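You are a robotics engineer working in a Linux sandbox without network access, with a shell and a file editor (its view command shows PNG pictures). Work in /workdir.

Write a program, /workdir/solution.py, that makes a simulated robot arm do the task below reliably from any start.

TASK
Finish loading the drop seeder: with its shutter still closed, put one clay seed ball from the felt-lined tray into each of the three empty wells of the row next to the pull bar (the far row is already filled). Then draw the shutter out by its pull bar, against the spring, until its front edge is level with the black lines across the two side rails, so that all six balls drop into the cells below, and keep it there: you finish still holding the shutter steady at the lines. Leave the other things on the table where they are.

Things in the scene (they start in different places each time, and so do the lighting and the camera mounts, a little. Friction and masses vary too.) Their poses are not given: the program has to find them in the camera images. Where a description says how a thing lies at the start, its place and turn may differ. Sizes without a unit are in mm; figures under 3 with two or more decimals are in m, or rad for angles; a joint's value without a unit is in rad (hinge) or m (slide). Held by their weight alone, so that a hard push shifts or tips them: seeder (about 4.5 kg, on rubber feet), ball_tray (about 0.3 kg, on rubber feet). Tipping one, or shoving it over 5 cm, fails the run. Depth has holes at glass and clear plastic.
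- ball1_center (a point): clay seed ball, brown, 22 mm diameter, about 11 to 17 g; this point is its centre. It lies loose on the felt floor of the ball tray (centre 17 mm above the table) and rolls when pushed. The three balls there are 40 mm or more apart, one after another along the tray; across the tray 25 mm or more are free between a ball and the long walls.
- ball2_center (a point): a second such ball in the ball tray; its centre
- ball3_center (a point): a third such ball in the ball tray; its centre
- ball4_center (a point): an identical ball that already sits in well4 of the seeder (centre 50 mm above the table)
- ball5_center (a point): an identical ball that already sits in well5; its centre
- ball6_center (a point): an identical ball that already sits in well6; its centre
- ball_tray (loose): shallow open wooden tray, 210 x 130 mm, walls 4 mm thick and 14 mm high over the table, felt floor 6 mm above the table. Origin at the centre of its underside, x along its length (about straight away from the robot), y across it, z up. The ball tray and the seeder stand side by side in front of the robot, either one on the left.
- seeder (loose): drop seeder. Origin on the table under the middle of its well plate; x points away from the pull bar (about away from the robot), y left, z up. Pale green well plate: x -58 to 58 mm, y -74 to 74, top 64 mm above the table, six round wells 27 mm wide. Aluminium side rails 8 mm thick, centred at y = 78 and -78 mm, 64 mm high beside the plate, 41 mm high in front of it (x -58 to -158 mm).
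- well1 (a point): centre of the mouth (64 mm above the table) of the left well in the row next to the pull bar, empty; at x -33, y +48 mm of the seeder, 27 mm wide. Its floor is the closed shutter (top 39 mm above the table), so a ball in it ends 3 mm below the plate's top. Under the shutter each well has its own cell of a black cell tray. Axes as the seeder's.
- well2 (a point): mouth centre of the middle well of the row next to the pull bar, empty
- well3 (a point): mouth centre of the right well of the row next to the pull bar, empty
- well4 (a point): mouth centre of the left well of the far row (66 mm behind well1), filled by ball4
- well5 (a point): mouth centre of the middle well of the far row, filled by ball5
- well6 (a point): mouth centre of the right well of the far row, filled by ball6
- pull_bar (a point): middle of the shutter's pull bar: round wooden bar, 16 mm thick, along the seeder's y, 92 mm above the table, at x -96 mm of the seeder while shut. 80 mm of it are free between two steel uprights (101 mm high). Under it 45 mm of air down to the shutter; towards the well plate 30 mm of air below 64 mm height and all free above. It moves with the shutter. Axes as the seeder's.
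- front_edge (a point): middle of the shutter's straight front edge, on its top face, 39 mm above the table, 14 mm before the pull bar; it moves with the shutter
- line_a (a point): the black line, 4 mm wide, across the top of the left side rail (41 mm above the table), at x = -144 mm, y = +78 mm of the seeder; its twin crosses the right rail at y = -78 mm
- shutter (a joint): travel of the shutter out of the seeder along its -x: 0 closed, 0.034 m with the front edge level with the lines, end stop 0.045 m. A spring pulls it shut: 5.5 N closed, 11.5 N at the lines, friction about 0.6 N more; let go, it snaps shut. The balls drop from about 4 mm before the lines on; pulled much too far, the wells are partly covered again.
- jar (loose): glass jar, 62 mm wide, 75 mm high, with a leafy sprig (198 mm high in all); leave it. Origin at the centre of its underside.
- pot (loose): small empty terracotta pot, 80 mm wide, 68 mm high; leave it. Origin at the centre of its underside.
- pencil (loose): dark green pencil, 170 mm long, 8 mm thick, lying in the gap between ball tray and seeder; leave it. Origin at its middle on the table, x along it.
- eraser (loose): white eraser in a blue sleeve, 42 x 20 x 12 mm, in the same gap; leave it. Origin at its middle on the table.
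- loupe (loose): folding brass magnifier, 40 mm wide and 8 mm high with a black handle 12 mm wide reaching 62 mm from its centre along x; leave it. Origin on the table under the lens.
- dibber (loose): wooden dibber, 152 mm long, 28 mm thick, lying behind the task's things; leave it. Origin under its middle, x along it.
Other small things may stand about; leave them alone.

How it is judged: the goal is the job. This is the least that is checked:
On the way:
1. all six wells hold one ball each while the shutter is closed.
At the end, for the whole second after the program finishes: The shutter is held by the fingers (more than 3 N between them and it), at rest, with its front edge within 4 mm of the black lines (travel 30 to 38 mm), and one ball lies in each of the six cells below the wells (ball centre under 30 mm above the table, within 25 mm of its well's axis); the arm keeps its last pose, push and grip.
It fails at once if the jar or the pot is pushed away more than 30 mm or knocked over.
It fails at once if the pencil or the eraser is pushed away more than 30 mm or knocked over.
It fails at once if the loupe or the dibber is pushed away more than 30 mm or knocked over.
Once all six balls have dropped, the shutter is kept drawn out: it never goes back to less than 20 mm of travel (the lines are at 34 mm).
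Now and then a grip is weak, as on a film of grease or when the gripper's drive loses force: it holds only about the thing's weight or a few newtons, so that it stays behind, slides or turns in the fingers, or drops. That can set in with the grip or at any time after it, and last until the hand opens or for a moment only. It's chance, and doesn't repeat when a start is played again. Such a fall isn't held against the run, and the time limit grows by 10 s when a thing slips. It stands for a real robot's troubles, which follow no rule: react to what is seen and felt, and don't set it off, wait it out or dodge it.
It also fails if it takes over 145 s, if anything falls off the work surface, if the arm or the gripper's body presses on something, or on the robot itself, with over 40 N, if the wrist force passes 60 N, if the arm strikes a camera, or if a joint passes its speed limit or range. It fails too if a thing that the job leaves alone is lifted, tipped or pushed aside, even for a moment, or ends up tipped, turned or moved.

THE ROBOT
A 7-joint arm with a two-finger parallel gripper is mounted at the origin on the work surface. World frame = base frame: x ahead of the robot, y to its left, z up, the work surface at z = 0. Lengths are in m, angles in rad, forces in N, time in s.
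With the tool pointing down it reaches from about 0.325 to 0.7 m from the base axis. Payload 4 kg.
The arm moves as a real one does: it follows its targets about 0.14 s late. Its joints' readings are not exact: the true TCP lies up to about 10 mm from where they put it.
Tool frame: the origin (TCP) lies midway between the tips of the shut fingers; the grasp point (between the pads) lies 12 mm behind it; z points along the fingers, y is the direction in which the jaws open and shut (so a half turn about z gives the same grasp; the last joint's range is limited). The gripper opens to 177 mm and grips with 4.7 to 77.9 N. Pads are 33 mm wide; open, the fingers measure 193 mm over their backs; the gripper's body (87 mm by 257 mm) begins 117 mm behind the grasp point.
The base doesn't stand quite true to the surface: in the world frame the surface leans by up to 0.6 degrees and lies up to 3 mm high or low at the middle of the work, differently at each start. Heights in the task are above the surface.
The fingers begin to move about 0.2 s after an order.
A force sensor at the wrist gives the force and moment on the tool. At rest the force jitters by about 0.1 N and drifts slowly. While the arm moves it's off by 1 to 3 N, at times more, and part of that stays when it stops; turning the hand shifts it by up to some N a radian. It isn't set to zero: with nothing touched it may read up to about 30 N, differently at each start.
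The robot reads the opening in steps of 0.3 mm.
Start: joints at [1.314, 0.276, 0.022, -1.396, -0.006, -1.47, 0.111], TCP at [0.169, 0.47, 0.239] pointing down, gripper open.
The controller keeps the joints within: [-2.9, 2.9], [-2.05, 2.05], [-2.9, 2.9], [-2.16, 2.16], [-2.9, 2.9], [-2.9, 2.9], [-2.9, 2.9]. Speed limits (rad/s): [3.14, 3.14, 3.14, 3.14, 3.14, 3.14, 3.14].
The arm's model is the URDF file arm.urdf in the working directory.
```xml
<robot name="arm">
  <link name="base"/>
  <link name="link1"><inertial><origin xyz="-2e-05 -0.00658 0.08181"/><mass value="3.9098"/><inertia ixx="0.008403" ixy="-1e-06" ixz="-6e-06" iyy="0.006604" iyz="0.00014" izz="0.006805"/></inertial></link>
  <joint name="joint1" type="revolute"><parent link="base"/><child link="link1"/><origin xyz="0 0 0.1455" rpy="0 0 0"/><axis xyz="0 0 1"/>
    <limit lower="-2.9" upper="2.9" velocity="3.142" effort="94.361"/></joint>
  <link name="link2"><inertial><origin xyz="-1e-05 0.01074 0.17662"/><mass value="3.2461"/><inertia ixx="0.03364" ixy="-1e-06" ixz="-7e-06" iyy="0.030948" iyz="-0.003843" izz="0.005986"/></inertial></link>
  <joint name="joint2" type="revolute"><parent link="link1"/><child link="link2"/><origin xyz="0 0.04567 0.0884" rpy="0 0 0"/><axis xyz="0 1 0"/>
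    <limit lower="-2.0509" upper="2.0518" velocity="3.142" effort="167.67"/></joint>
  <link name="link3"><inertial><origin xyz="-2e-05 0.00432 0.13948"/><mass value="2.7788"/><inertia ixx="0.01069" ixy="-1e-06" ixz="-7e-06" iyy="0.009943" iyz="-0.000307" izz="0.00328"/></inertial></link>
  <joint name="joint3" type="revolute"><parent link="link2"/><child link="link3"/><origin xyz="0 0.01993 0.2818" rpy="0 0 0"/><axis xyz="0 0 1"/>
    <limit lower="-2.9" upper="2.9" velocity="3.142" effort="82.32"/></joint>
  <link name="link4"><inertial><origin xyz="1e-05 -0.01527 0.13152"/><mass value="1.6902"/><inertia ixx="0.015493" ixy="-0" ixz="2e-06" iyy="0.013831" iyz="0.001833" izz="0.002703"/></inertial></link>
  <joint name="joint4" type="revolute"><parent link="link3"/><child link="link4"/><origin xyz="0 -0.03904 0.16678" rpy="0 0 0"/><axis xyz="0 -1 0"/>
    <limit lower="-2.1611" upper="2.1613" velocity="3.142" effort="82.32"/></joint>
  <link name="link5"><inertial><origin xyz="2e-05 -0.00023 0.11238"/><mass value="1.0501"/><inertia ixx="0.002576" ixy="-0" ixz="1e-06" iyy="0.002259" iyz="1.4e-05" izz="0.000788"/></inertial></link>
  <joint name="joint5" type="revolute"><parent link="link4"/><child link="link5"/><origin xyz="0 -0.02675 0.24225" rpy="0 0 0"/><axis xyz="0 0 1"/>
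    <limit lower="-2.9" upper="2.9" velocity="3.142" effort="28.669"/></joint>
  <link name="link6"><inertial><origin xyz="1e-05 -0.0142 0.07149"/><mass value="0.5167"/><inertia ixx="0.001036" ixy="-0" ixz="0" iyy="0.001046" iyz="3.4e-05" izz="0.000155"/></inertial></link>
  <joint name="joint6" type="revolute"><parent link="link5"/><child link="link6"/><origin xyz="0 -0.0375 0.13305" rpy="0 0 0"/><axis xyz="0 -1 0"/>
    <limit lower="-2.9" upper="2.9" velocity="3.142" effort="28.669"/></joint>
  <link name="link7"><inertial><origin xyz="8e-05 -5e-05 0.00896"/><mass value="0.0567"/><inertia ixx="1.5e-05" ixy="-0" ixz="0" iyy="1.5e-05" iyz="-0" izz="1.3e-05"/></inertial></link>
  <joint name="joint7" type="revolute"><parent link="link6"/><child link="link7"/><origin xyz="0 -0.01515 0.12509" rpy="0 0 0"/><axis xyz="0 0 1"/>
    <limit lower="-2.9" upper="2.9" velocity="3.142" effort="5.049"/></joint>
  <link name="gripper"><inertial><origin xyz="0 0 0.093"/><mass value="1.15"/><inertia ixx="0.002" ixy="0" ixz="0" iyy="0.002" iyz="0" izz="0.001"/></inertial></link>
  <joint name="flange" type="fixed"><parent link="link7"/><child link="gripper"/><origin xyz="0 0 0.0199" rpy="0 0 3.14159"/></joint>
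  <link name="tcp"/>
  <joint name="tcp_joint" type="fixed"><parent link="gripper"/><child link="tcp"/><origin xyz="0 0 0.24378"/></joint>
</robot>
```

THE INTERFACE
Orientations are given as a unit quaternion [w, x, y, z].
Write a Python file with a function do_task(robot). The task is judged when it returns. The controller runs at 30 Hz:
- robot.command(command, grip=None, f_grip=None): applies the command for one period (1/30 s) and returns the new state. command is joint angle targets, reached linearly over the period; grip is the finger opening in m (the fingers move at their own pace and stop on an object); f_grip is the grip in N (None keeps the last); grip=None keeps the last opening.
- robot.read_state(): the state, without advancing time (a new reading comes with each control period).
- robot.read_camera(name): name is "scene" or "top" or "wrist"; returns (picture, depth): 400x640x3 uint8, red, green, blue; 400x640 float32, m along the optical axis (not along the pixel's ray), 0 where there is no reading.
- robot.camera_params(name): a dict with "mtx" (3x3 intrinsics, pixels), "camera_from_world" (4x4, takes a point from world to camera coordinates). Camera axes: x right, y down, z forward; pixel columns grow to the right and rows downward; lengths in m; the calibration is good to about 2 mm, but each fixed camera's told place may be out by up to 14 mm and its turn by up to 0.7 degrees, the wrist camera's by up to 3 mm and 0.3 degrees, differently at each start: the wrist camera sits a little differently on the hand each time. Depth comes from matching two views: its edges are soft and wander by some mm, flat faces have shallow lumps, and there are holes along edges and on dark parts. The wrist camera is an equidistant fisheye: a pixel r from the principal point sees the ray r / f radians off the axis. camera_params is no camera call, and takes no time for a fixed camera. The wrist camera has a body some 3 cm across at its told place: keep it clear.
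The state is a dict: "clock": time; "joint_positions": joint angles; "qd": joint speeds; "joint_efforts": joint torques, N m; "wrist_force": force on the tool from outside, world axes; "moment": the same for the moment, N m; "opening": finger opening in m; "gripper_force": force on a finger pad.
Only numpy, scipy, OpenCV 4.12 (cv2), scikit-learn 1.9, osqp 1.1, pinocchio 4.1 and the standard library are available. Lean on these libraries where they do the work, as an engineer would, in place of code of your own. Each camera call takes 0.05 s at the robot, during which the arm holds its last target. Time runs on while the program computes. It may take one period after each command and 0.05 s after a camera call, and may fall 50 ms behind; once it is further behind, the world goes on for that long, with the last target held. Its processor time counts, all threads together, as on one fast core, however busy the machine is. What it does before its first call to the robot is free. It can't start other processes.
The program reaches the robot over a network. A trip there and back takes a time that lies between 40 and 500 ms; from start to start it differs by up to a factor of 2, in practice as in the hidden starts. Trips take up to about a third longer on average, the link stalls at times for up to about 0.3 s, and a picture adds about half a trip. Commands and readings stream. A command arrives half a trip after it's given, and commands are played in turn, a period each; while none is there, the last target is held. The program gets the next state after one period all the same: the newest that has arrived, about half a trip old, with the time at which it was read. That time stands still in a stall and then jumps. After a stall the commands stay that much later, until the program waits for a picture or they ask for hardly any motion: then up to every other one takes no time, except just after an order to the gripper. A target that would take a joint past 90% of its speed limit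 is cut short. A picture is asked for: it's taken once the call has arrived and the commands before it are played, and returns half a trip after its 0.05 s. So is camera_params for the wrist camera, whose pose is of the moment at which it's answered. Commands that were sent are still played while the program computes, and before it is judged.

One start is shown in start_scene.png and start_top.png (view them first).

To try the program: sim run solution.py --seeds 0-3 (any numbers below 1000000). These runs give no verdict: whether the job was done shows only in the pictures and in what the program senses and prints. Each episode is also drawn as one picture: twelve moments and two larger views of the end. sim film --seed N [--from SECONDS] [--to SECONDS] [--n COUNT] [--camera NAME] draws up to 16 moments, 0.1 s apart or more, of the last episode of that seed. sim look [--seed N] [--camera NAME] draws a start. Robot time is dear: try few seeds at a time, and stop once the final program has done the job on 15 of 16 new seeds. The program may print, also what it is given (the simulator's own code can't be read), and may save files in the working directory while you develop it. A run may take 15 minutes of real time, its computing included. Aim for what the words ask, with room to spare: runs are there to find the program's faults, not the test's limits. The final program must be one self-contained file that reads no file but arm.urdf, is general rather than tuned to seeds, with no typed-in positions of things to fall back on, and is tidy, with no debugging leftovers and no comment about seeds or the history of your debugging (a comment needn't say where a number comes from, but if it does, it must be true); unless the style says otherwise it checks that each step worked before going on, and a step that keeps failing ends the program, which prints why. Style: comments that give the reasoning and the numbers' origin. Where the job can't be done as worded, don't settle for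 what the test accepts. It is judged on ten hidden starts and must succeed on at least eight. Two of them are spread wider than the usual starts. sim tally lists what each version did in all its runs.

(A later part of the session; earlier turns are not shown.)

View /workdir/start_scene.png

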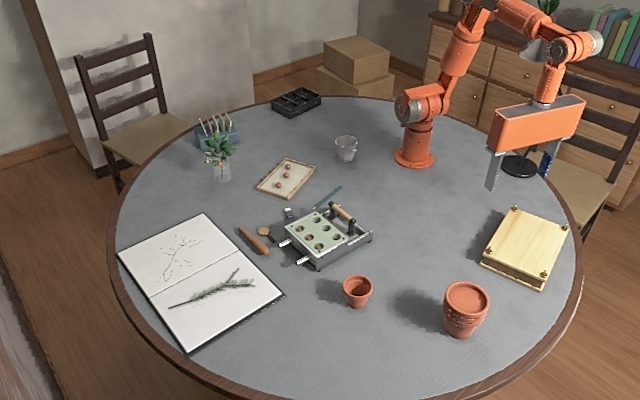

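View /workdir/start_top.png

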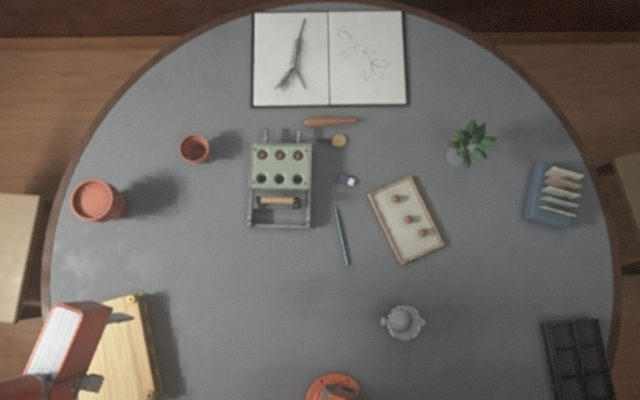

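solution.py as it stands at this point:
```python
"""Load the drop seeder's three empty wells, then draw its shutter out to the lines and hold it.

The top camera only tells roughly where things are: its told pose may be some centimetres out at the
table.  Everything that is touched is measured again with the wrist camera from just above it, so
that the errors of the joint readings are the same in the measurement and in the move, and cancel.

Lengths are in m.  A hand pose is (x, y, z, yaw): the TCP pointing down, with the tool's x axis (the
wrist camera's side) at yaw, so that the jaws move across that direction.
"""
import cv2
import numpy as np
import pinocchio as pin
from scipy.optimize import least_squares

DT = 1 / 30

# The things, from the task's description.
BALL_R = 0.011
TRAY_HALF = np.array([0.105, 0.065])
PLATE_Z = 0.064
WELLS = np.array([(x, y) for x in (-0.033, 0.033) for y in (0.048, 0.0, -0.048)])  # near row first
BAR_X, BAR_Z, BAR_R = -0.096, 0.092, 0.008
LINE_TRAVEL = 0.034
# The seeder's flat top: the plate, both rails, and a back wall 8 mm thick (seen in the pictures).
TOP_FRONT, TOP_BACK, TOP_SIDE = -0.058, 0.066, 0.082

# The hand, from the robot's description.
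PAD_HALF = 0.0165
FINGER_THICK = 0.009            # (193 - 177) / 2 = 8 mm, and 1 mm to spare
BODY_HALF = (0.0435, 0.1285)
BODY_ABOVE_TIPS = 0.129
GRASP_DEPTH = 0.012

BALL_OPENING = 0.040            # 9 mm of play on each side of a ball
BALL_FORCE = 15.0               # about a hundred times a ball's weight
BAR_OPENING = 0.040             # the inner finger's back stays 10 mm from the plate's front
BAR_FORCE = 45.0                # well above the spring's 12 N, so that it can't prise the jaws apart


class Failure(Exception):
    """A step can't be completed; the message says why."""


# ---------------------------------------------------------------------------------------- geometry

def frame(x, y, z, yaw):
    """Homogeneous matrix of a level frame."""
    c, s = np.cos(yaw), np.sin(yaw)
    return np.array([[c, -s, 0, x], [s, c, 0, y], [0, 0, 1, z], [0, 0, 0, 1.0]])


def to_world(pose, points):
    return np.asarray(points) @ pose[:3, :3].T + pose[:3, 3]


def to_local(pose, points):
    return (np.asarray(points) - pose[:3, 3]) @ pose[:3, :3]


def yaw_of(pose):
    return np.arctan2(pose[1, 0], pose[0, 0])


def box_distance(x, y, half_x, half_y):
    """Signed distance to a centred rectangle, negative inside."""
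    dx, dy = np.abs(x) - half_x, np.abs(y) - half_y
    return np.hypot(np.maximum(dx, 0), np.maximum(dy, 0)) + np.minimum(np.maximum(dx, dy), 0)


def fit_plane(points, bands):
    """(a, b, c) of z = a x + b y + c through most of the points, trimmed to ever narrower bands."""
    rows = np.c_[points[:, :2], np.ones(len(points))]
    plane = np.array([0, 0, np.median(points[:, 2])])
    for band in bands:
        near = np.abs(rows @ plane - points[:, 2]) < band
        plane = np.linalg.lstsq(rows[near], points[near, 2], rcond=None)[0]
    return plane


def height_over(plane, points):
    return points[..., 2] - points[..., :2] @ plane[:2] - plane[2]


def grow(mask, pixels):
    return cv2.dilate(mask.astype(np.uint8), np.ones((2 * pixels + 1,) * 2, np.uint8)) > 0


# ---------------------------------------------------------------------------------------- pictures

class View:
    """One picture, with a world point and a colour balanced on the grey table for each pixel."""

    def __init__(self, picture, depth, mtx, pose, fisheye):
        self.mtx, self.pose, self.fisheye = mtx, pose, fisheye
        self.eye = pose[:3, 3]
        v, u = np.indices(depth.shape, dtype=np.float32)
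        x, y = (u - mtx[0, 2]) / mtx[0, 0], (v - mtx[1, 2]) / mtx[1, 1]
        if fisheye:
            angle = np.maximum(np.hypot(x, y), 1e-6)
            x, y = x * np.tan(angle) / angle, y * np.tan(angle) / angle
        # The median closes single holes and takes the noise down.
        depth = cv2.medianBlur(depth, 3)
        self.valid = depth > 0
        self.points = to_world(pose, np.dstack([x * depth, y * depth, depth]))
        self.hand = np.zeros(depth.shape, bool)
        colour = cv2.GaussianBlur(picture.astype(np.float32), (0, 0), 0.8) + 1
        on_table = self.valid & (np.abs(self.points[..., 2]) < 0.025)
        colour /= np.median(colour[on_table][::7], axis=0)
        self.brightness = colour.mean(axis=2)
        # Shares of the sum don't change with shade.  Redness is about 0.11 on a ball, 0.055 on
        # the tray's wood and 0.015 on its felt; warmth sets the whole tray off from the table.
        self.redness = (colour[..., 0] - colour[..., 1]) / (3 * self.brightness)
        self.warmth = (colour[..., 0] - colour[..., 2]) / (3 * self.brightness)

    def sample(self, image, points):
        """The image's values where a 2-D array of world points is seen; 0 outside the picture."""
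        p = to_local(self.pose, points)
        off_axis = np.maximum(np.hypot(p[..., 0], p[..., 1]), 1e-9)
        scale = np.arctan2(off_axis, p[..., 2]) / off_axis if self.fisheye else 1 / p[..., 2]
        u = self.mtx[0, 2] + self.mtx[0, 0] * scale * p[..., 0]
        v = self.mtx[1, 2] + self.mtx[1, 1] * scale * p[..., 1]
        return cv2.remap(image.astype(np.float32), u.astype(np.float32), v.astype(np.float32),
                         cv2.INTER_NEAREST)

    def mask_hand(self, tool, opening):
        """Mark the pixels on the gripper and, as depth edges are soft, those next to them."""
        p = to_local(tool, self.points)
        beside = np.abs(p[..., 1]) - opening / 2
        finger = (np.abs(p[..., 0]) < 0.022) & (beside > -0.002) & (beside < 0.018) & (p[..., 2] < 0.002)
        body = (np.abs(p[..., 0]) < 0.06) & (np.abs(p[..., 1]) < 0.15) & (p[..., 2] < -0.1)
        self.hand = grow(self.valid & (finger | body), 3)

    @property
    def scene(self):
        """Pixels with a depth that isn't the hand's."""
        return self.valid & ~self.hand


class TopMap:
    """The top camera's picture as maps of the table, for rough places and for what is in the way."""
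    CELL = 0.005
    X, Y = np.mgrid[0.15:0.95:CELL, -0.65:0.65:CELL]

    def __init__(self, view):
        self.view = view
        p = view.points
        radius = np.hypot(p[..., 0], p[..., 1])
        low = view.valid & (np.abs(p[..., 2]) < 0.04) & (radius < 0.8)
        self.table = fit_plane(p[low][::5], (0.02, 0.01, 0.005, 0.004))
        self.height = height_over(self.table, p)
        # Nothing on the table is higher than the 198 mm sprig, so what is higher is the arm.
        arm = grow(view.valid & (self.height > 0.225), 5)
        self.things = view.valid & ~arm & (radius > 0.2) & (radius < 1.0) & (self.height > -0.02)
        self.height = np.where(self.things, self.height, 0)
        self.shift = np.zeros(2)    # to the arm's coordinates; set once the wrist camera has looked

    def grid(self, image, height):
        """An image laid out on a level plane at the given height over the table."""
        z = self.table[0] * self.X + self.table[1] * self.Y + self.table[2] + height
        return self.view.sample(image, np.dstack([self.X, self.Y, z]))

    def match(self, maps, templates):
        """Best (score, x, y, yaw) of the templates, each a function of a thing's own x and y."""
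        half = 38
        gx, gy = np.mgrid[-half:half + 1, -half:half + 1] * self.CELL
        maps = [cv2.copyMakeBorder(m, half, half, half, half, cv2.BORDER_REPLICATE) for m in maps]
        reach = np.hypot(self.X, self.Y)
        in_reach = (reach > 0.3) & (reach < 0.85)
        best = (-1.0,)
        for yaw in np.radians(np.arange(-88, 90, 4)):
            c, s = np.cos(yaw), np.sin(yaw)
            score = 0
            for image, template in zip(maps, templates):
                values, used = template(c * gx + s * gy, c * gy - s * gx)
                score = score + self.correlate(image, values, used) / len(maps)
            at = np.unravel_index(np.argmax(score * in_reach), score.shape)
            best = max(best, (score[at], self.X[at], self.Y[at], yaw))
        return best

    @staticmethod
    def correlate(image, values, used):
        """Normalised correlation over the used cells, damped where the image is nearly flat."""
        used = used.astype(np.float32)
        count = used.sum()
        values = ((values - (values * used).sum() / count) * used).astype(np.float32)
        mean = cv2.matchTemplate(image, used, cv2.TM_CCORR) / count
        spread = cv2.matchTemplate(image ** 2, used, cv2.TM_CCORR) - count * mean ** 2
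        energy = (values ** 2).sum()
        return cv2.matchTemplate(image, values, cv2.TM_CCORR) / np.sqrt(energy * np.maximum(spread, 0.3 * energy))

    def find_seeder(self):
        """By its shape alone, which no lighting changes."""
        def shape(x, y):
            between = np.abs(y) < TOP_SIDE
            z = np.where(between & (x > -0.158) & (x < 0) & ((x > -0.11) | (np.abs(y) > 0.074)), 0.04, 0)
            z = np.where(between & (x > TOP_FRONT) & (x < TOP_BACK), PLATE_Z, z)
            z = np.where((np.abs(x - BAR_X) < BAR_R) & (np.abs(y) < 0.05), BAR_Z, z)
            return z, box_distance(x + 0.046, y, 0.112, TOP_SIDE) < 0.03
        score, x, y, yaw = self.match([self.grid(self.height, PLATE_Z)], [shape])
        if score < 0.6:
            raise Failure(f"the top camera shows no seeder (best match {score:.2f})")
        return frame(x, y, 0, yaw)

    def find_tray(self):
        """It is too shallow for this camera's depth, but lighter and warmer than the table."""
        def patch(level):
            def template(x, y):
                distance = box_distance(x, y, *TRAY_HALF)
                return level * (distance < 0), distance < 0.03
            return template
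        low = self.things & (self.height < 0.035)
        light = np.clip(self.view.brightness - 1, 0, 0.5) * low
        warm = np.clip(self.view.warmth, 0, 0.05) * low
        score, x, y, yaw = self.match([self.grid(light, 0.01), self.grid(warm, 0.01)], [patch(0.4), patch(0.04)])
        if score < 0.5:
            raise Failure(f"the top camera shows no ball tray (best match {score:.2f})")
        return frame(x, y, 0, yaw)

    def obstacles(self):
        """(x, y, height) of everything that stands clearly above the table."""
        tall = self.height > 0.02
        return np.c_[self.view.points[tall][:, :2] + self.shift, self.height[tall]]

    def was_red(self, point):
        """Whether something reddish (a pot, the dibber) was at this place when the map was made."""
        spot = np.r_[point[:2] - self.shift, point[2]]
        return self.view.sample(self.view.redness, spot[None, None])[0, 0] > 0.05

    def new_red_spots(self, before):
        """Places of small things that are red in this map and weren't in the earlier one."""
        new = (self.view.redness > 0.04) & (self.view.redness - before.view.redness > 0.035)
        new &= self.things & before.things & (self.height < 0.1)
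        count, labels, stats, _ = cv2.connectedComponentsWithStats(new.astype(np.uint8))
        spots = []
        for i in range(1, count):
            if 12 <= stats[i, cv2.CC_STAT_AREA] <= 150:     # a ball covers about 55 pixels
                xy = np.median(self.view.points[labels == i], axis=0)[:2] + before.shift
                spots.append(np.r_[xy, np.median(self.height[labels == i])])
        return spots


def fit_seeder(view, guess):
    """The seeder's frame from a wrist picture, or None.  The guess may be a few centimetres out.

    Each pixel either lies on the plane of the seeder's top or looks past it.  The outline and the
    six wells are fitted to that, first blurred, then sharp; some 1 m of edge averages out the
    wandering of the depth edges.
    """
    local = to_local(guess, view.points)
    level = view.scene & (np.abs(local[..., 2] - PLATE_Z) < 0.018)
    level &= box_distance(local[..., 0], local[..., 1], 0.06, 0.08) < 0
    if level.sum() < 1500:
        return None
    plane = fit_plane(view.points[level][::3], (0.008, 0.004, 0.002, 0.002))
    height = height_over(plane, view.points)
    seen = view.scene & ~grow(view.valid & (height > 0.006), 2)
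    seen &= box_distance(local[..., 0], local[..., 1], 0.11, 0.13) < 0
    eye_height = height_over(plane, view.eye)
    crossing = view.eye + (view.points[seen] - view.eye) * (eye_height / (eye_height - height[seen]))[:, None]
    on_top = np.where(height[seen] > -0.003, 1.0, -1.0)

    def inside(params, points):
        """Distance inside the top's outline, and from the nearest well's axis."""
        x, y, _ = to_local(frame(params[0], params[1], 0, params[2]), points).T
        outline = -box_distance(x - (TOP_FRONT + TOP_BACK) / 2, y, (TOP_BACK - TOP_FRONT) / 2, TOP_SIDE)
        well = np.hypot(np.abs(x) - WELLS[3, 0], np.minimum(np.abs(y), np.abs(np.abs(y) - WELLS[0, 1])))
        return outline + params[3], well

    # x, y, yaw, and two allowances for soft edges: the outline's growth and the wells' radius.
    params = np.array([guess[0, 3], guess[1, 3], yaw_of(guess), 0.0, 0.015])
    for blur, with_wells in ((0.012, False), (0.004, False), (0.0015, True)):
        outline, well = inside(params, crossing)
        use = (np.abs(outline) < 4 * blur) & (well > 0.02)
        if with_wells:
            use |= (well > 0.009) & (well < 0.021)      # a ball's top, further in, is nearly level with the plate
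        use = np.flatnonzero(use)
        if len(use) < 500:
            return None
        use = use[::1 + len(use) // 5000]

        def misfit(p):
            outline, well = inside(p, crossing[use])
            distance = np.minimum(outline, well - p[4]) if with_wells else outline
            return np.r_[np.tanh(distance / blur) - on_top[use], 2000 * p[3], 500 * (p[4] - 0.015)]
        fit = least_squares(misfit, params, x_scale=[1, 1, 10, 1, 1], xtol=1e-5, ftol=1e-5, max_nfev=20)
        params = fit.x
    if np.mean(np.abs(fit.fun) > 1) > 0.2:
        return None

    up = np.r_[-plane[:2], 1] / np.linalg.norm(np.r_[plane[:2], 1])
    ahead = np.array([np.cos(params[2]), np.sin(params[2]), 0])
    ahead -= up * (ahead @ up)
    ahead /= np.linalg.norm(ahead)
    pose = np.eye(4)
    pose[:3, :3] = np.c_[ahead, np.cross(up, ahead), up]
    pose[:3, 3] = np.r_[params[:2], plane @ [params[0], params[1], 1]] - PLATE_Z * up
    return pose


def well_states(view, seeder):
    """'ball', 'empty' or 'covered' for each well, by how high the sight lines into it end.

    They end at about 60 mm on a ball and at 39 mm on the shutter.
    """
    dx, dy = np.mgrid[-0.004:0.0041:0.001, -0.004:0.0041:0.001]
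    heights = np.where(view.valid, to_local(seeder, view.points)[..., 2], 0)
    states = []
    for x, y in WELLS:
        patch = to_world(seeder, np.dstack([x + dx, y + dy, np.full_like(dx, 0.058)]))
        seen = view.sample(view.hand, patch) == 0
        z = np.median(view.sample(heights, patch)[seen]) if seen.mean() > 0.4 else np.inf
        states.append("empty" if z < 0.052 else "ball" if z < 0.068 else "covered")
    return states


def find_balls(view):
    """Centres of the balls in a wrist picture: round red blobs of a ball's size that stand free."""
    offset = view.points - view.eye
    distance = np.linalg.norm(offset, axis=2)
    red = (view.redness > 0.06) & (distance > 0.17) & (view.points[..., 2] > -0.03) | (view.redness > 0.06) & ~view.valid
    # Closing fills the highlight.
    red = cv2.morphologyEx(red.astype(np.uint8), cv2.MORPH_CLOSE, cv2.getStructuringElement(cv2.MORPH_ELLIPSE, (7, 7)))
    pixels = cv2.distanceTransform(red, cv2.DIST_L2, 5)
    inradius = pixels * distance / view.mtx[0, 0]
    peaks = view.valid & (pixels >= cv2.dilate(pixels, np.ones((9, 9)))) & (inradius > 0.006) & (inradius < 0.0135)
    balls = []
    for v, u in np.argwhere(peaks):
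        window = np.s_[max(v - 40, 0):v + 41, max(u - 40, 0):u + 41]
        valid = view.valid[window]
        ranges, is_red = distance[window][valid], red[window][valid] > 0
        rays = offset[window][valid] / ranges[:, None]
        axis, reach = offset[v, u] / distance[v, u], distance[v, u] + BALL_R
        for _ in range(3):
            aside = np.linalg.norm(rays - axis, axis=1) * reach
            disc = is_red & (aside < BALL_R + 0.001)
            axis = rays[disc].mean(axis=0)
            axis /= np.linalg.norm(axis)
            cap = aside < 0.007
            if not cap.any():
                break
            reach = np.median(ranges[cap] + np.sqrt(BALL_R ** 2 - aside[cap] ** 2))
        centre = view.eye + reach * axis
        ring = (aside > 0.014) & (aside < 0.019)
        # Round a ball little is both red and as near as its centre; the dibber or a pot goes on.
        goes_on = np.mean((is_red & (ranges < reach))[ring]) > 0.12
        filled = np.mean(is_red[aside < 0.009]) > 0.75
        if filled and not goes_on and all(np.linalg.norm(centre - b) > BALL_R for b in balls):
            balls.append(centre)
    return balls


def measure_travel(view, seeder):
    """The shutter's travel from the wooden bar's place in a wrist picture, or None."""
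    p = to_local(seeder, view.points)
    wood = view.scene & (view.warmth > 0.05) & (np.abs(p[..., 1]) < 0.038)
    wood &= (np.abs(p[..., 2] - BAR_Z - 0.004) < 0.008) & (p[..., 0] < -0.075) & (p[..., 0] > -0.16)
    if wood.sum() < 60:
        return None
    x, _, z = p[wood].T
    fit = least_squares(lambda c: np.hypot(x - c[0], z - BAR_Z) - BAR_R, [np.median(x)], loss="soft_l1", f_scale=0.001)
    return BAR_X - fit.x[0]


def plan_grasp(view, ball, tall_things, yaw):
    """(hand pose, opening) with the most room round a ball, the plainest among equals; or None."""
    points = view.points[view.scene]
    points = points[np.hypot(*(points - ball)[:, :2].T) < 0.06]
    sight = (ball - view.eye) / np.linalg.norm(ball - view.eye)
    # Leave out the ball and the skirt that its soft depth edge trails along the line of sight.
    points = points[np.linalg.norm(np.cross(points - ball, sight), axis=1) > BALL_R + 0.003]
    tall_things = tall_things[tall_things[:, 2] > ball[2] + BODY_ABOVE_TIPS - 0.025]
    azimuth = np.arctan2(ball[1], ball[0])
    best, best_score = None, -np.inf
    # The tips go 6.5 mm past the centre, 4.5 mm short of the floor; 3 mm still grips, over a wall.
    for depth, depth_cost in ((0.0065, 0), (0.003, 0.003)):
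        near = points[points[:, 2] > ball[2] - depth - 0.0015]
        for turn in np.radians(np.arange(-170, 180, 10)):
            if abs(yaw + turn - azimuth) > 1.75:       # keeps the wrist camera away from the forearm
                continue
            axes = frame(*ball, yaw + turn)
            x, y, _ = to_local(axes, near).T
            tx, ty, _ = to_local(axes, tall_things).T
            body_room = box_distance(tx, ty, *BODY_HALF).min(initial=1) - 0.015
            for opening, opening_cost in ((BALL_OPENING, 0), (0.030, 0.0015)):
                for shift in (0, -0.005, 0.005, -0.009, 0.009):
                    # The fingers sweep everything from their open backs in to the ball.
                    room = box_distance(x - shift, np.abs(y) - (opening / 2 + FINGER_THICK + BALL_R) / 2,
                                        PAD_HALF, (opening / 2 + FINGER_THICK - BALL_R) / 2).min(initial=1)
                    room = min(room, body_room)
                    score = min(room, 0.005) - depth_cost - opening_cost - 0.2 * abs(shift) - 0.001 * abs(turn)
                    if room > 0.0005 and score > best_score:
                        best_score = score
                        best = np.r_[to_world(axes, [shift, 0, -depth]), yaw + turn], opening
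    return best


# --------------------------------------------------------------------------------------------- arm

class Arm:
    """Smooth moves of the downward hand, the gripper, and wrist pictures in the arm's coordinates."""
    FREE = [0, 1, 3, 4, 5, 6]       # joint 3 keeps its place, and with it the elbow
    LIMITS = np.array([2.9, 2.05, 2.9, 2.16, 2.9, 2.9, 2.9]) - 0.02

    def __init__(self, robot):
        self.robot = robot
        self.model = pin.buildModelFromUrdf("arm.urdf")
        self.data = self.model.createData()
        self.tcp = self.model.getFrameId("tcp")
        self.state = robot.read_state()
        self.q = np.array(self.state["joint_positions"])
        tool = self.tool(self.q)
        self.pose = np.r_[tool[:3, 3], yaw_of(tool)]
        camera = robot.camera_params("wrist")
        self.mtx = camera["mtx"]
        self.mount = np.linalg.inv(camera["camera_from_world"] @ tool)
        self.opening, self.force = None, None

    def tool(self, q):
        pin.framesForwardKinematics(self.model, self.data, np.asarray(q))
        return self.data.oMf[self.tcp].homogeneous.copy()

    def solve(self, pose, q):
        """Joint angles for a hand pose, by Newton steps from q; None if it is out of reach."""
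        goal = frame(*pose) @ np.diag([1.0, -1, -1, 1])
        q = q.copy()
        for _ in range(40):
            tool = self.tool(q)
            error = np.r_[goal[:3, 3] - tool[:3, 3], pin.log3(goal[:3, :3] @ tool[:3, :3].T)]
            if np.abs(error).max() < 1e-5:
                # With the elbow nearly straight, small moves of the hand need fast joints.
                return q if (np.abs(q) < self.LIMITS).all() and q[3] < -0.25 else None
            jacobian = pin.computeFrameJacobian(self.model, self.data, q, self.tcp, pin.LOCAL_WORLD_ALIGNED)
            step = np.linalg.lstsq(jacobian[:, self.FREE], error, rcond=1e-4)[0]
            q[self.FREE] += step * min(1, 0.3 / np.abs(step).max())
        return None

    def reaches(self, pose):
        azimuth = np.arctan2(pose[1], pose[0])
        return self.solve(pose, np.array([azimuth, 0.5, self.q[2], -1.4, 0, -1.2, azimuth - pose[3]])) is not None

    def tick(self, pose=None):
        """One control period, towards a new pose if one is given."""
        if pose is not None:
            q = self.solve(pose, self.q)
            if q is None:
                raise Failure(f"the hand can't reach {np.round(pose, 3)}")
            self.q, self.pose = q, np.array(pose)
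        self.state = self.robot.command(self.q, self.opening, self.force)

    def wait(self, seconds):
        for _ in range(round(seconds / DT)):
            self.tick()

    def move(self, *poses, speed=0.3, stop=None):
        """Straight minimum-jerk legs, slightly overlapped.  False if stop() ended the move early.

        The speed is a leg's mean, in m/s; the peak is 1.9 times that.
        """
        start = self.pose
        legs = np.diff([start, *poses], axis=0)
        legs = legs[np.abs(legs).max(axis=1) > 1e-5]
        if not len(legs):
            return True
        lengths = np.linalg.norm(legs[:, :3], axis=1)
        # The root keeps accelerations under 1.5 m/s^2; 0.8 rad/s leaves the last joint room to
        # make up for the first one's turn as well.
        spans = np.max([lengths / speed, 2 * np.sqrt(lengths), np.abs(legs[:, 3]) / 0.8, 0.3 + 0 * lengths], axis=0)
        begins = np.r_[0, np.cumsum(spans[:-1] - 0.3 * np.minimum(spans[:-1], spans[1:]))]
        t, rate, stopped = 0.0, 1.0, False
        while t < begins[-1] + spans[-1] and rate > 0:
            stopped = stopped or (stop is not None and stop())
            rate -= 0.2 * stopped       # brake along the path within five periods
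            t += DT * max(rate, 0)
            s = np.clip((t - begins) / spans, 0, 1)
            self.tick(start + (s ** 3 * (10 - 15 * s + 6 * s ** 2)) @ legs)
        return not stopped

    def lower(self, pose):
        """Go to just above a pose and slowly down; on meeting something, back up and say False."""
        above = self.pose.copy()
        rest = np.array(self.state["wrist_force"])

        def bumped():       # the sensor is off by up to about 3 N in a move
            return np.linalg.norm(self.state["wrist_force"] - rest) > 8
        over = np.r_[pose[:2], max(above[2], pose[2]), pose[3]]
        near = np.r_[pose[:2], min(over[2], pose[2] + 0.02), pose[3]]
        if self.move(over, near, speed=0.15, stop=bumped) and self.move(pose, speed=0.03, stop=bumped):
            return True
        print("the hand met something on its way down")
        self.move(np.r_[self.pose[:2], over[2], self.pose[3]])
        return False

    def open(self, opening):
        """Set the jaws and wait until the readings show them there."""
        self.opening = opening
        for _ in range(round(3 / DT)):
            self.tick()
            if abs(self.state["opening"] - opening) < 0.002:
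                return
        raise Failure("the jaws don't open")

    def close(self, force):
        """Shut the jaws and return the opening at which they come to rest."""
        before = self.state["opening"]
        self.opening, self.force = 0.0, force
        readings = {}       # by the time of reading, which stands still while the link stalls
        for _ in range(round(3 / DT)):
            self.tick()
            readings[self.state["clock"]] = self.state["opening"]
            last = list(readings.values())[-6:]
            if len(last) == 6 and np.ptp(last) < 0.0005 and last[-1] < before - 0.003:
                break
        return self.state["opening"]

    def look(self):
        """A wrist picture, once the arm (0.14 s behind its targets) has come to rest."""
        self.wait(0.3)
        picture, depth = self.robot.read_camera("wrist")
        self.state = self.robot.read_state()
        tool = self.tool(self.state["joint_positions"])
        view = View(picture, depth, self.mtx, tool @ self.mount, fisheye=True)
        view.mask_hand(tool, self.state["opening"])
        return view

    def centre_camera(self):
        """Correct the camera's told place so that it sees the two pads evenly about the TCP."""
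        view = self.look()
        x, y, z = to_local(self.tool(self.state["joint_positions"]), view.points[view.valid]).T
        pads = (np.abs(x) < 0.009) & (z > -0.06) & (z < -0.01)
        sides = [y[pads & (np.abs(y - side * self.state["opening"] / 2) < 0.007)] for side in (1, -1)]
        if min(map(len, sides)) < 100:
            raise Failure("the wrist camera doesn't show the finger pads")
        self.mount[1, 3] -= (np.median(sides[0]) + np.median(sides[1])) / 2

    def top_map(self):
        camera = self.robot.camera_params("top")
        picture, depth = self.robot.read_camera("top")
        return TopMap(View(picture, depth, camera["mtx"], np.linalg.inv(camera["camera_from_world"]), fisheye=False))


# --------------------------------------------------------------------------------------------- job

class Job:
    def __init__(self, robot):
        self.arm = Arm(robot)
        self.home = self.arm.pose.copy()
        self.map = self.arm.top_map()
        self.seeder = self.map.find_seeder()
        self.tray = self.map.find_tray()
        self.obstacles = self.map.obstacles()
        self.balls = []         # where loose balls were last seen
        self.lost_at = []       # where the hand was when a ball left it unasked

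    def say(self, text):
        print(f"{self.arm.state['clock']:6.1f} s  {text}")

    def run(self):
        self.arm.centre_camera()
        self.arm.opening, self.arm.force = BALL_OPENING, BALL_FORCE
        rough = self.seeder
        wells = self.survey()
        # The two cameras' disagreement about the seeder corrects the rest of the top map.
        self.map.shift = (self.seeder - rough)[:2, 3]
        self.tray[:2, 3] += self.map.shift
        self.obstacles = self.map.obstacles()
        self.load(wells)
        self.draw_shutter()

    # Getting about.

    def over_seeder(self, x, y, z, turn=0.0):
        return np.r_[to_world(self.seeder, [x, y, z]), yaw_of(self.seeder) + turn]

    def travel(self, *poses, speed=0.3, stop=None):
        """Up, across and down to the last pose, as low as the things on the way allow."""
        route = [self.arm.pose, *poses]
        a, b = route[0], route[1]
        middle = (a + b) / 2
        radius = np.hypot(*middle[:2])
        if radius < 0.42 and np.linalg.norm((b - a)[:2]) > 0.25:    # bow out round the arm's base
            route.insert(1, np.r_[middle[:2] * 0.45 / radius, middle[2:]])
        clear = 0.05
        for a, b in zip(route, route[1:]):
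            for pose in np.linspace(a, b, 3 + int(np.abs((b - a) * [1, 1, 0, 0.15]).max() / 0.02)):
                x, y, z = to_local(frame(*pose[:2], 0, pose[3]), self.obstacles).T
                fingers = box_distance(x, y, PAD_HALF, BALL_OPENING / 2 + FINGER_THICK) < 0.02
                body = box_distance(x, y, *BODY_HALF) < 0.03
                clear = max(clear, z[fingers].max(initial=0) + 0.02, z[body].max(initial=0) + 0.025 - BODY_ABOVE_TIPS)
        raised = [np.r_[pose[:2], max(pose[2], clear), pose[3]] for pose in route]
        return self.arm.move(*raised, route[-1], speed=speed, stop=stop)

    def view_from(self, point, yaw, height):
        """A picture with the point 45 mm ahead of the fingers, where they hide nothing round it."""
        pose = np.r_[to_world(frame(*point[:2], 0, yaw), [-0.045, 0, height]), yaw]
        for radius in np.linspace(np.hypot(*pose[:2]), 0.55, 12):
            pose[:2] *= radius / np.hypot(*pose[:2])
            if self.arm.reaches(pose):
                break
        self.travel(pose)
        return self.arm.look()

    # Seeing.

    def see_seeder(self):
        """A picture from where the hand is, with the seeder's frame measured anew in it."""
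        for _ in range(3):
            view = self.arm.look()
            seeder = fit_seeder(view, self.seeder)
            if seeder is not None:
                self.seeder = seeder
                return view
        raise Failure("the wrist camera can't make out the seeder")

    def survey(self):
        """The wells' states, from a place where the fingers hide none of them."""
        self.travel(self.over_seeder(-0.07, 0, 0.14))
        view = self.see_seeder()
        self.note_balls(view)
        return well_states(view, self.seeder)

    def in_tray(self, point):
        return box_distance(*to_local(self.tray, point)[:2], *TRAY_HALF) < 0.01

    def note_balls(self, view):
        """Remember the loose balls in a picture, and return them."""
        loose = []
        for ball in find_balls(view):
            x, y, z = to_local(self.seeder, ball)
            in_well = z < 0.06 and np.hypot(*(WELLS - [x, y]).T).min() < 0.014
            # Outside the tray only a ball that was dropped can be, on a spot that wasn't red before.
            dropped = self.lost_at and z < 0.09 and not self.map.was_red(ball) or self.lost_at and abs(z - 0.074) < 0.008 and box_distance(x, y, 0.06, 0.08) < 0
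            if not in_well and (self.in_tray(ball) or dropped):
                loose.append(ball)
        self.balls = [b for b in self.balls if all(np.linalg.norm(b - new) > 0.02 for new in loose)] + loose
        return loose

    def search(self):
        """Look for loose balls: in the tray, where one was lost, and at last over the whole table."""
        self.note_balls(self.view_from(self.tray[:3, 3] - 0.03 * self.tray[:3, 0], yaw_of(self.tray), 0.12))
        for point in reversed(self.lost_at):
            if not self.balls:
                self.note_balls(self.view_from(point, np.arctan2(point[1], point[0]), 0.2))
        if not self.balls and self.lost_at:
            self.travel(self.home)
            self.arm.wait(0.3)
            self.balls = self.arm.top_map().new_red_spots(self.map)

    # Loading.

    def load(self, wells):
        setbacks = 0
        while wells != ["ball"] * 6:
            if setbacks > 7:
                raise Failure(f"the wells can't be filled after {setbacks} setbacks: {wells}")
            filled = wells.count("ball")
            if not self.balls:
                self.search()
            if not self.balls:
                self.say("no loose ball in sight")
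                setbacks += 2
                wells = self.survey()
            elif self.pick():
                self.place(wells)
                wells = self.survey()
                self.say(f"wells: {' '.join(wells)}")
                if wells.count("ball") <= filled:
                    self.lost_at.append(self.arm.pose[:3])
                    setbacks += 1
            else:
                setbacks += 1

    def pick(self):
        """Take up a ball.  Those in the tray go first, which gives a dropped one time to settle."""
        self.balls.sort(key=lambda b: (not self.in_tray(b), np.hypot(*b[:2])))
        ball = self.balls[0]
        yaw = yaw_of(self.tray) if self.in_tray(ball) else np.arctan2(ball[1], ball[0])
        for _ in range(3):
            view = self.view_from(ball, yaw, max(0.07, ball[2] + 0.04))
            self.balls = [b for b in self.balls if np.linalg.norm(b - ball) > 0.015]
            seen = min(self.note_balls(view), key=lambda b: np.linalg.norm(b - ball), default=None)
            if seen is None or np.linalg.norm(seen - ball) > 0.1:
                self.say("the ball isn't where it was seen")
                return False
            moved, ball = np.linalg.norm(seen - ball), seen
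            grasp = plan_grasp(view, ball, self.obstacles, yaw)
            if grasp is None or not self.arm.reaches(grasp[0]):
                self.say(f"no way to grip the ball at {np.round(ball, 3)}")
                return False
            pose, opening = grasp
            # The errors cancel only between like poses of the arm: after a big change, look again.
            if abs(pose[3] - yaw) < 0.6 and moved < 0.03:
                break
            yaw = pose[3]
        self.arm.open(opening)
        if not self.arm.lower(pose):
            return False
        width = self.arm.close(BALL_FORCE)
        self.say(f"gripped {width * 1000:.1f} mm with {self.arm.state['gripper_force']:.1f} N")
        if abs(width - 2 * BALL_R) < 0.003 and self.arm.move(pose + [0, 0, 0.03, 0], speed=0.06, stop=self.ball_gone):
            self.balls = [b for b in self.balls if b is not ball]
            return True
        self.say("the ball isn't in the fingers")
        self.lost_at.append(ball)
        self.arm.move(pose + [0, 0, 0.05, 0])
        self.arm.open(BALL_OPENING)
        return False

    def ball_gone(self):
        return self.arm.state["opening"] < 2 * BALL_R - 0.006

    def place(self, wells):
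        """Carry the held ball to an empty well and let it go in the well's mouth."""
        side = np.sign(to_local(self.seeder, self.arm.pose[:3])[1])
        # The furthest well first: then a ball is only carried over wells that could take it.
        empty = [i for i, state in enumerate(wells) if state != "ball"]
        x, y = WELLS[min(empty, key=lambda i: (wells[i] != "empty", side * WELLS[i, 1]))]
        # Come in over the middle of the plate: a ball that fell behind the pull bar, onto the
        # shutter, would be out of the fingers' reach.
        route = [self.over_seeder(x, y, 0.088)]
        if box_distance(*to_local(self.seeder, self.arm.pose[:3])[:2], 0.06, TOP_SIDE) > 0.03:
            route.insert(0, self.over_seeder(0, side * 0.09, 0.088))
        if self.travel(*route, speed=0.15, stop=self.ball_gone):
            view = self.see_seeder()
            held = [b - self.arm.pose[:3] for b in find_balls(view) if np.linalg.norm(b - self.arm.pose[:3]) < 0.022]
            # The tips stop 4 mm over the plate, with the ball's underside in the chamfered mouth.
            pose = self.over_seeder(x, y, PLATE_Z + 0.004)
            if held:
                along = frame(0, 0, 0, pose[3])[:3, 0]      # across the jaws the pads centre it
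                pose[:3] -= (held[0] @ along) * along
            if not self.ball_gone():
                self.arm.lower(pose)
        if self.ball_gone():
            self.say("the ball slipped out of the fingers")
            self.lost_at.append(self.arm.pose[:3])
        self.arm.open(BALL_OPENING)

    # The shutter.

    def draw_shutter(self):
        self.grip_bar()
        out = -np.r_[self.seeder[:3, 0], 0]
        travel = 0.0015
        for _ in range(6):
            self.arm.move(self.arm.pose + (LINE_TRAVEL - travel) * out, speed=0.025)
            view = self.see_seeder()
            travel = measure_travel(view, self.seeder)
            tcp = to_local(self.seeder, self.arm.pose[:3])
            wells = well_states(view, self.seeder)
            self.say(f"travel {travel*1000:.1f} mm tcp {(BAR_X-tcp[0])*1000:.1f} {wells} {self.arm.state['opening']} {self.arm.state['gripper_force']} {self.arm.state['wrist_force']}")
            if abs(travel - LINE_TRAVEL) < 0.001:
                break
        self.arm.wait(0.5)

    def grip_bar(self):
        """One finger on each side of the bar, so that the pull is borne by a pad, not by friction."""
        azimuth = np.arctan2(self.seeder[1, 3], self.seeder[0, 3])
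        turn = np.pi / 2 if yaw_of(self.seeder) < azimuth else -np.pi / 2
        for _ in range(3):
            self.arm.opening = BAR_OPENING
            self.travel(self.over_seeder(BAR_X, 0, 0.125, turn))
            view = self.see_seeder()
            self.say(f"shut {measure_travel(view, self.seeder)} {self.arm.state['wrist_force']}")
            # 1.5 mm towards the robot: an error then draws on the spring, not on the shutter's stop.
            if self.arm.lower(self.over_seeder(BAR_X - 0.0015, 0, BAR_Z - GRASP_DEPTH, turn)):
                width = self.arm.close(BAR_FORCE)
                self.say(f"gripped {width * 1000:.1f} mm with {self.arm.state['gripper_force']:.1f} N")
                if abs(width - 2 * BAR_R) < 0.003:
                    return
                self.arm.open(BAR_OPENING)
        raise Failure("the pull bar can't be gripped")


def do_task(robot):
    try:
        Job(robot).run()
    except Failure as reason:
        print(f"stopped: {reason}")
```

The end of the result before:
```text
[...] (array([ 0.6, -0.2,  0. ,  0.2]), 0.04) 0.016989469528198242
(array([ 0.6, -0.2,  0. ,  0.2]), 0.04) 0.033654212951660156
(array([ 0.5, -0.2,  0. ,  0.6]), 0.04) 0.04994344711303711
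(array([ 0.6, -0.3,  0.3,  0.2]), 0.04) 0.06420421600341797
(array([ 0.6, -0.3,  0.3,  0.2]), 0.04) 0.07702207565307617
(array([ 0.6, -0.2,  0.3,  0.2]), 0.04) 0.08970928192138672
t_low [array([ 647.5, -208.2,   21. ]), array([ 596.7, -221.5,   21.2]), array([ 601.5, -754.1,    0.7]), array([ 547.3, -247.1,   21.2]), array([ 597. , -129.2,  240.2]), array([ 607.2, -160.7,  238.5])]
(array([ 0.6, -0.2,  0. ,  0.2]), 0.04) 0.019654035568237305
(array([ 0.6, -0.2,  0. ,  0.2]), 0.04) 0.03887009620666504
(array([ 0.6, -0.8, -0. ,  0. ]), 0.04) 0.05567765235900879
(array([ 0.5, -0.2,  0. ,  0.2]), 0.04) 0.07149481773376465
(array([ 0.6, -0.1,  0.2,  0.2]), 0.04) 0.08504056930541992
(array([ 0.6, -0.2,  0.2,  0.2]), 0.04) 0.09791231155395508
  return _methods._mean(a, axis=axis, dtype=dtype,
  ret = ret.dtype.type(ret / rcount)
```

```bash
cd /workdir; cat > ed1.py <<'E'
s=open('solution.py').read()
def rep(a,b):
    global s
    assert s.count(a)==1,(s.count(a),a)
    s=s.replace(a,b)
rep('''TOP_FRONT, TOP_BACK, TOP_SIDE = -0.058, 0.066, 0.082
''','''TOP_FRONT, TOP_BACK, TOP_SIDE = -0.058, 0.066, 0.082
# Four dark screw heads in the plate's corners, measured in wrist pictures.
SCREWS = np.array([(x, y) for x in (-0.045, 0.045) for y in (0.0685, -0.0685)])
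''')
rep('''    def sample(self, image, points):''','''    def sample(self, image, points, interpolation=cv2.INTER_NEAREST):''')
rep('''        return cv2.remap(image.astype(np.float32), u.astype(np.float32), v.astype(np.float32),
                         cv2.INTER_NEAREST)''','''        return cv2.remap(image.astype(np.float32), u.astype(np.float32), v.astype(np.float32), interpolation)''')
rep('''PLATE_Z * up
    return pose
''','''PLATE_Z * up
    return refine_on_screws(view, pose)


def refine_on_screws(view, seeder):
    """Take out the millimetre or so that depth leaves, with the screws that the colour picture shows."""
    dx, dy = np.mgrid[-0.006:0.0061:0.0004, -0.006:0.0061:0.0004]
    rows, offsets = [], []
    for x, y in SCREWS:
        patch = to_world(seeder, np.dstack([x + dx, y + dy, np.full_like(dx, PLATE_Z)]))
        shade = view.sample(view.brightness, patch, cv2.INTER_LINEAR)
        dark = np.maximum(0.75 * np.median(shade) - shade, 0) * (np.hypot(dx, dy) < 0.0052)
        if dark.any() and not view.sample(view.hand, patch).any():
            offset = np.array([np.average(d, weights=dark) for d in (dx, dy)])
            spread = np.sqrt(np.average((dx - offset[0]) ** 2 + (dy - offset[1]) ** 2, weights=dark))
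            if 0.0008 < spread < 0.0024:        # a compact spot, not noise or a shadow's edge
                rows += [(1, 0, -y), (0, 1, x)]
                offsets += list(offset)
    if len(offsets) < 4:
        return seeder
    (x, y, yaw), misfit = np.linalg.lstsq(np.array(rows), np.array(offsets), rcond=None)[:2]
    return seeder @ frame(x, y, 0, yaw) if misfit[0] / len(offsets) < 0.0007 ** 2 else seeder
''')
rep('''    red = (view.redness > 0.06) & (distance > 0.17) & (view.points[..., 2] > -0.03) | (view.redness > 0.06) & ~view.valid
''','''    red = view.redness > 0.06
''')
rep('''    peaks = view.valid & (pixels >= cv2.dilate(pixels, np.ones((9, 9)))) & (inradius > 0.006) & (inradius < 0.0135)
''','''    peaks = view.scene & (pixels >= cv2.dilate(pixels, np.ones((9, 9)))) & (inradius > 0.006) & (inradius < 0.0135)
    peaks &= (distance < 0.6) & (view.points[..., 2] > 0.008) & (view.points[..., 2] < 0.15)
''')
rep('''        for _ in range(3):
            aside = np.linalg.norm(rays - axis, axis=1) * reach
            disc = is_red & (aside < BALL_R + 0.001)
            axis = rays[disc].mean(axis=0)
            axis /= np.linalg.norm(axis)
            cap = aside < 0.007
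            if not cap.any():
                break
            reach = np.median(ranges[cap] + np.sqrt(BALL_R ** 2 - aside[cap] ** 2))
        centre = view.eye + reach * axis
        ring = (aside > 0.014) & (aside < 0.019)
''','''        # The direction comes from the colour's sharp outline, the distance from the ball's cap.
        for _ in range(3):
            axis = rays[is_red & (np.linalg.norm(rays - axis, axis=1) * reach < BALL_R + 0.001)].sum(axis=0)
            axis /= np.linalg.norm(axis)
        aside = np.linalg.norm(rays - axis, axis=1) * reach
        cap, ring = aside < 0.007, (aside > 0.014) & (aside < 0.019)
        if not cap.any() or not ring.any():
            continue
        reach = np.median(ranges[cap] + np.sqrt(BALL_R ** 2 - aside[cap] ** 2))
        centre = view.eye + reach * axis
''')
rep('''dropped = self.lost_at and z < 0.09 and not self.map.was_red(ball) or self.lost_at and abs(z - 0.074) < 0.008 and box_distance(x, y, 0.06, 0.08) < 0''',
'''on_plate = box_distance(x, y, -TOP_FRONT, TOP_SIDE) < 0
            dropped = self.lost_at and z < 0.082 and (on_plate or not self.map.was_red(ball))''')
open('solution.py','w').write(s)
E
python3 ed1.py; OMP_NUM_THREADS=1 python3 off.py | cut -c1-220
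cat > rec.py <<'E'
import pickle,numpy as np,traceback,time
class Rec:
    def __init__(s,r): s.r=r;s.log=[];s.shots=[]
    def command(s,c,grip=None,f_grip=None):
        st=s.r.command(c,grip,f_grip);s.log.append((np.array(c),grip,f_grip,st));return st
    def read_state(s): return s.r.read_state()
    def camera_params(s,n): return s.r.camera_params(n)
    def read_camera(s,n): return s.r.read_camera(n)
def run(robot,patch=None):
    ns={'__name__':'sol'};exec(compile(open('solution.py').read(),'solution.py','exec'),ns)
    R=Rec(robot);V=ns['View'];oi=V.__init__;om=V.mask_hand
    def init(s,*a,**k): oi(s,*a,**k);R.shots.append(dict(a=a,k=k,t=robot.read_state()['clock']))
    def mh(s,*a): om(s,*a);R.shots[-1]['hand']=a
    V.__init__=init;V.mask_hand=mh
    if patch: patch(ns,R)
    try: ns['do_task'](R)
    except Exception: print(traceback.format_exc())
    name='data/r_%05d.pkl'%(abs(R.log[0][3]['wrist_force'][0])*1000);print(name)
    pickle.dump(dict(log=R.log,shots=R.shots),open(name,'wb'))
def do_task(robot): run(robot)
E
sim run rec.py --seeds 0-1
```

```text
match [0.914, 0.515, 0.295, -0.14] 0.11600542068481445
match [0.8, 0.605, -0.225, 0.209] 0.2201073169708252
(21261, 3)
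match [0.905, 0.595, -0.29, 0.0] 0.1185917854309082
match [0.739, 0.465, 0.29, 0.14] 0.2323014736175537
(20384, 3)
match [0.916, 0.57, 0.305, 0.14] 0.12675023078918457
match [0.809, 0.565, -0.19, -0.209] 0.22550415992736816
(20034, 3)
match [0.92, 0.565, -0.115, 0.768] 0.11274957656860352
match [0.782, 0.635, 0.21, -0.419] 0.22428154945373535
(19943, 3)
match [0.92, 0.565, -0.115, 0.768] 0.12145304679870605
match [0.782, 0.635, 0.21, -0.419] 0.2364511489868164
s_high [ 574.7 -142.4    2.5] 44.18 ['empty', 'empty', 'empty', 'ball', 'ball', 'ball'] -0.0002293289564375134 [0.034, 0.038, 0.061]
    screws [-45.   68.2 -45.  -68.3  45.2  68.6  45.  -68.4]
    balls [array([34.1, 47.2, 50. ]), array([34.5, -0.5, 49.8]), array([ 35. , -48.5,  49.8])]
s_mid [ 575.4 -141.1    2.4] 44.23 ['covered', 'covered', 'empty', 'ball', 'ball', 'ball'] -0.0003648983223289298 [0.034, 0.036, 0.066]
    screws [  nan   nan -45.  -68.5  45.   68.4  45.  -68.5]
    balls [array([ 35.1, -48.6,  50.2]), array([33.3, 47.8, 50. ]), array([34. , -0.6, 49.9])]
s_low [ 575.5 -140.7    2.3] 44.28 ['empty', 'empty', 'empty', 'ball', 'ball', 'ball'] None [0.04, 0.027, 0.06]
    screws [-45.1  68.4 -45.1 -68.4  45.1  68.5  45.1 -68.5]
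    balls [array([33.2, 47.8, 50.1]), array([33.6, -0.7, 50. ]), array([ 35.3, -49.1,  49.9])]
s_mid2 [ 575.3 -141.1    2.5] 44.2 ['empty', 'empty', 'empty', 'ball', 'ball', 'ball'] -0.0005484623747200323 [0.028, 0.036, 0.063]
    screws [  nan   nan -44.9 -68.5  45.   68.4  44.9 -68.4]
    balls [array([33.6, 47.6, 50. ]), array([33.9, -0.7, 49.7]), array([ 34.9, -48.7,  50. ])]
bar [ 577.5 -142.8    1.9] 44.79 ['empty', 'covered', 'covered', 'ball', 'ball', 'ball'] -0.0003877641850877911 [0.027, 0.039, 0.06]
    screws [-44.2  68.5   nan   nan  44.3  68.5   nan   nan]
    balls [array([285.2, 240.2,  19.7]), array([272.6, 186.2,  17.3]), array([286.2, 122.1,  18.2])]
t_high [array([697.1, 150.8,  19.6]), array([642.2, 186.7,  19.8]), array([612.7, 232.7,  19.7])]
(array([ 0.7,  0.2,  0. , -0.4]), 0.04) 0.015595197677612305
(array([ 0.6,  0.2,  0. , -0.4]), 0.04) 0.031426191329956055
(array([ 0.6,  0.2,  0. , -0.6]), 0.04) 0.047133684158325195
t_low [array([697. , 151.7,  19.5]), array([642.3, 187.4,  19.7]), array([612.4, 233.5,  19.6])]
(array([ 0.7,  0.2,  0. , -0.4]), 0.04) 0.018076419830322266
(array([ 0.6,  0.2,  0. , -0.4]), 0.04) 0.035363197326660156
(array([ 0.6,  0.2,  0. , -0.4]), 0.04) 0.052179813385009766
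match [0.914, 0.515, 0.295, -0.14] 0.11544442176818848
match [0.8, 0.605, -0.225, 0.209] 0.22511911392211914
s_high [504.7 291.9   6.5] -10.69 ['empty', 'empty', 'empty', 'ball', 'ball', 'ball'] 1.853006620892994e-05 [0.028, 0.017, 0.055]
    screws [-45.3  68.6 -45.2 -68.6  45.3  68.8  45.2 -68.8]
    balls [array([ 32.9, -47.5,  49.5]), array([32.5, 49.3, 50. ]), array([32.6,  1.3, 49.5]), array([-97.1,  32.7,  88.8])]
s_mid [503.5 292.8   6.6] -10.41 ['empty', 'empty', 'empty', 'ball', 'ball', 'ball'] 0.0003766032616591142 [0.028, 0.017, 0.061]
    screws [-45.2  68.6 -45.2 -68.7  45.3  68.8  45.2 -68.8]
    balls [array([32.8, 49.3, 50.3]), array([32.2,  1.7, 50.2]), array([ 32.8, -47.5,  49.6])]
s_low [503.2 293.    6.6] -10.4 ['empty', 'covered', 'empty', 'ball', 'ball', 'ball'] None [0.028, 0.017, 0.066]
    screws [-45.   68.5 -45.3 -68.7  45.3  68.9  45.1 -68.6]
    balls [array([32.3,  1.7, 49.8]), array([ 32.8, -47.6,  50. ]), array([32.6, 49.1, 50.1])]
s_mid2 [503.5 292.9   6.6] -10.52 ['covered', 'empty', 'empty', 'ball', 'ball', 'ball'] 0.0005027048216982299 [0.027, 0.016, 0.061]
    screws [  nan   nan -45.4 -68.8  45.2  68.9  45.2 -68.7]
    balls [array([ 33. , -47.5,  49.3]), array([32.4, 49.3, 50. ]), array([32.3,  1.6, 49.9])]
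bar [507.6 290.9   6.6] -10.41 ['empty', 'empty', 'covered', 'ball', 'ball', 'ball'] 0.0010725108104355924 [0.027, 0.079, 0.059]
    screws [-45.3  68.5   nan   nan  45.4  68.5   nan   nan]
    balls [array([-260.4,  168.6,   49.4]), array([-478.9,   72.4,   51.8]), array([33.8, 48.2, 50.4]), array([33.7, -0.5, 50.6]), array([ 34.2, -49.7,  50.9])]
t_high [array([ 647. , -209.5,   20.8]), array([ 596.2, -222.6,   20.9]), array([ 546.8, -247.9,   20.9])]
(array([ 0.6, -0.2,  0. ,  0.2]), 0.04) 0.016907215118408203
(array([ 0.6, -0.2,  0. ,  0.2]), 0.04) 0.033005475997924805
(array([ 0.5, -0.2,  0. ,  0.6]), 0.04) 0.0482783317565918
t_low [array([ 647.5, -208.2,   21. ]), array([ 596.7, -221.5,   21.2]), array([ 547.3, -247.1,   21.2])]
(array([ 0.6, -0.2,  0. ,  0.2]), 0.04) 0.020290851593017578
(array([ 0.6, -0.2,  0. ,  0.2]), 0.04) 0.03891611099243164
(array([ 0.5, -0.2,  0. ,  0.2]), 0.04) 0.05361437797546387
seed 0: ran (59.35 s, 2.11 s of it while the program computed)
  peaks (forces smoothed over 0.04 s; joint_speed as a share of its limit): {'wrist_N': 13.91, 'joint_speed': 0.48}
  printed:
      11.5 s  gripped 20.9 mm with 15.0 N
      20.4 s  wells: ball empty empty ball ball ball
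      25.9 s  gripped 20.9 mm with 15.0 N
      34.5 s  wells: ball ball empty ball ball ball
      40.1 s  gripped 20.9 mm with 15.0 N
      48.5 s  wells: ball ball ball ball ball ball
      51.5 s  shut 0.0006268957743336273 [  6.71589552  13.82776634 -22.75411532]
      53.7 s  gripped 15.4 mm with 45.0 N
      55.8 s  travel 26.2 mm tcp 33.7 ['empty', 'empty', 'empty', 'empty', 'empty', 'empty'] 0.015372 45.02348545007408 [ 18.3688477   17.85964032 -22.71015471]
      57.1 s  travel 33.2 mm tcp 41.5 ['empty', 'empty', 'empty', 'empty', 'empty', 'empty'] 0.015372 45.0361289572902 [ 19.78659816  18.49910587 -24.40693957]
    data/r_06954.pkl
seed 1: ran (64.69 s, 1.93 s of it while the program computed)
  peaks (forces smoothed over 0.04 s; joint_speed as a share of its limit): {'wrist_N': 14.61, 'joint_speed': 0.73}
  printed:
      15.2 s  gripped 20.9 mm with 15.0 N
      24.1 s  wells: empty empty ball ball ball ball
      29.5 s  gripped 20.9 mm with 15.0 N
      37.9 s  wells: empty ball ball ball ball ball
      43.4 s  gripped 20.9 mm with 15.0 N
      51.6 s  wells: ball ball ball ball ball ball
      54.7 s  shut -0.0009595075371266748 [  1.62208959 -12.57450819  -5.7225246 ]
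      57.1 s  gripped 15.4 mm with 45.0 N
      59.4 s  travel 26.9 mm tcp 33.4 ['empty', 'empty', 'empty', 'empty', 'empty', 'empty'] 0.015372 44.98467206954956 [ 9.51824314 -4.35384074  2.08966817]
      60.9 s  travel 32.7 mm tcp 40.2 ['empty', 'empty', 'empty', 'empty', 'empty', 'empty'] 0.015372 44.98475790023804 [10.1091986  -3.62526826  1.72373762]
      62.4 s  travel 34.2 mm tcp 41.6 ['empty', 'empty', 'empty', 'empty', 'empty', 'empty'] 0.015372 44.984729290008545 [10.36023937 -3.66043658  1.82789805]
    data/r_01978.pkl
seed 0 drawn, picture: /workdir/pics/film_8_0.png
seed 1 drawn, picture: /workdir/pics/film_8_1.png
2 run
```

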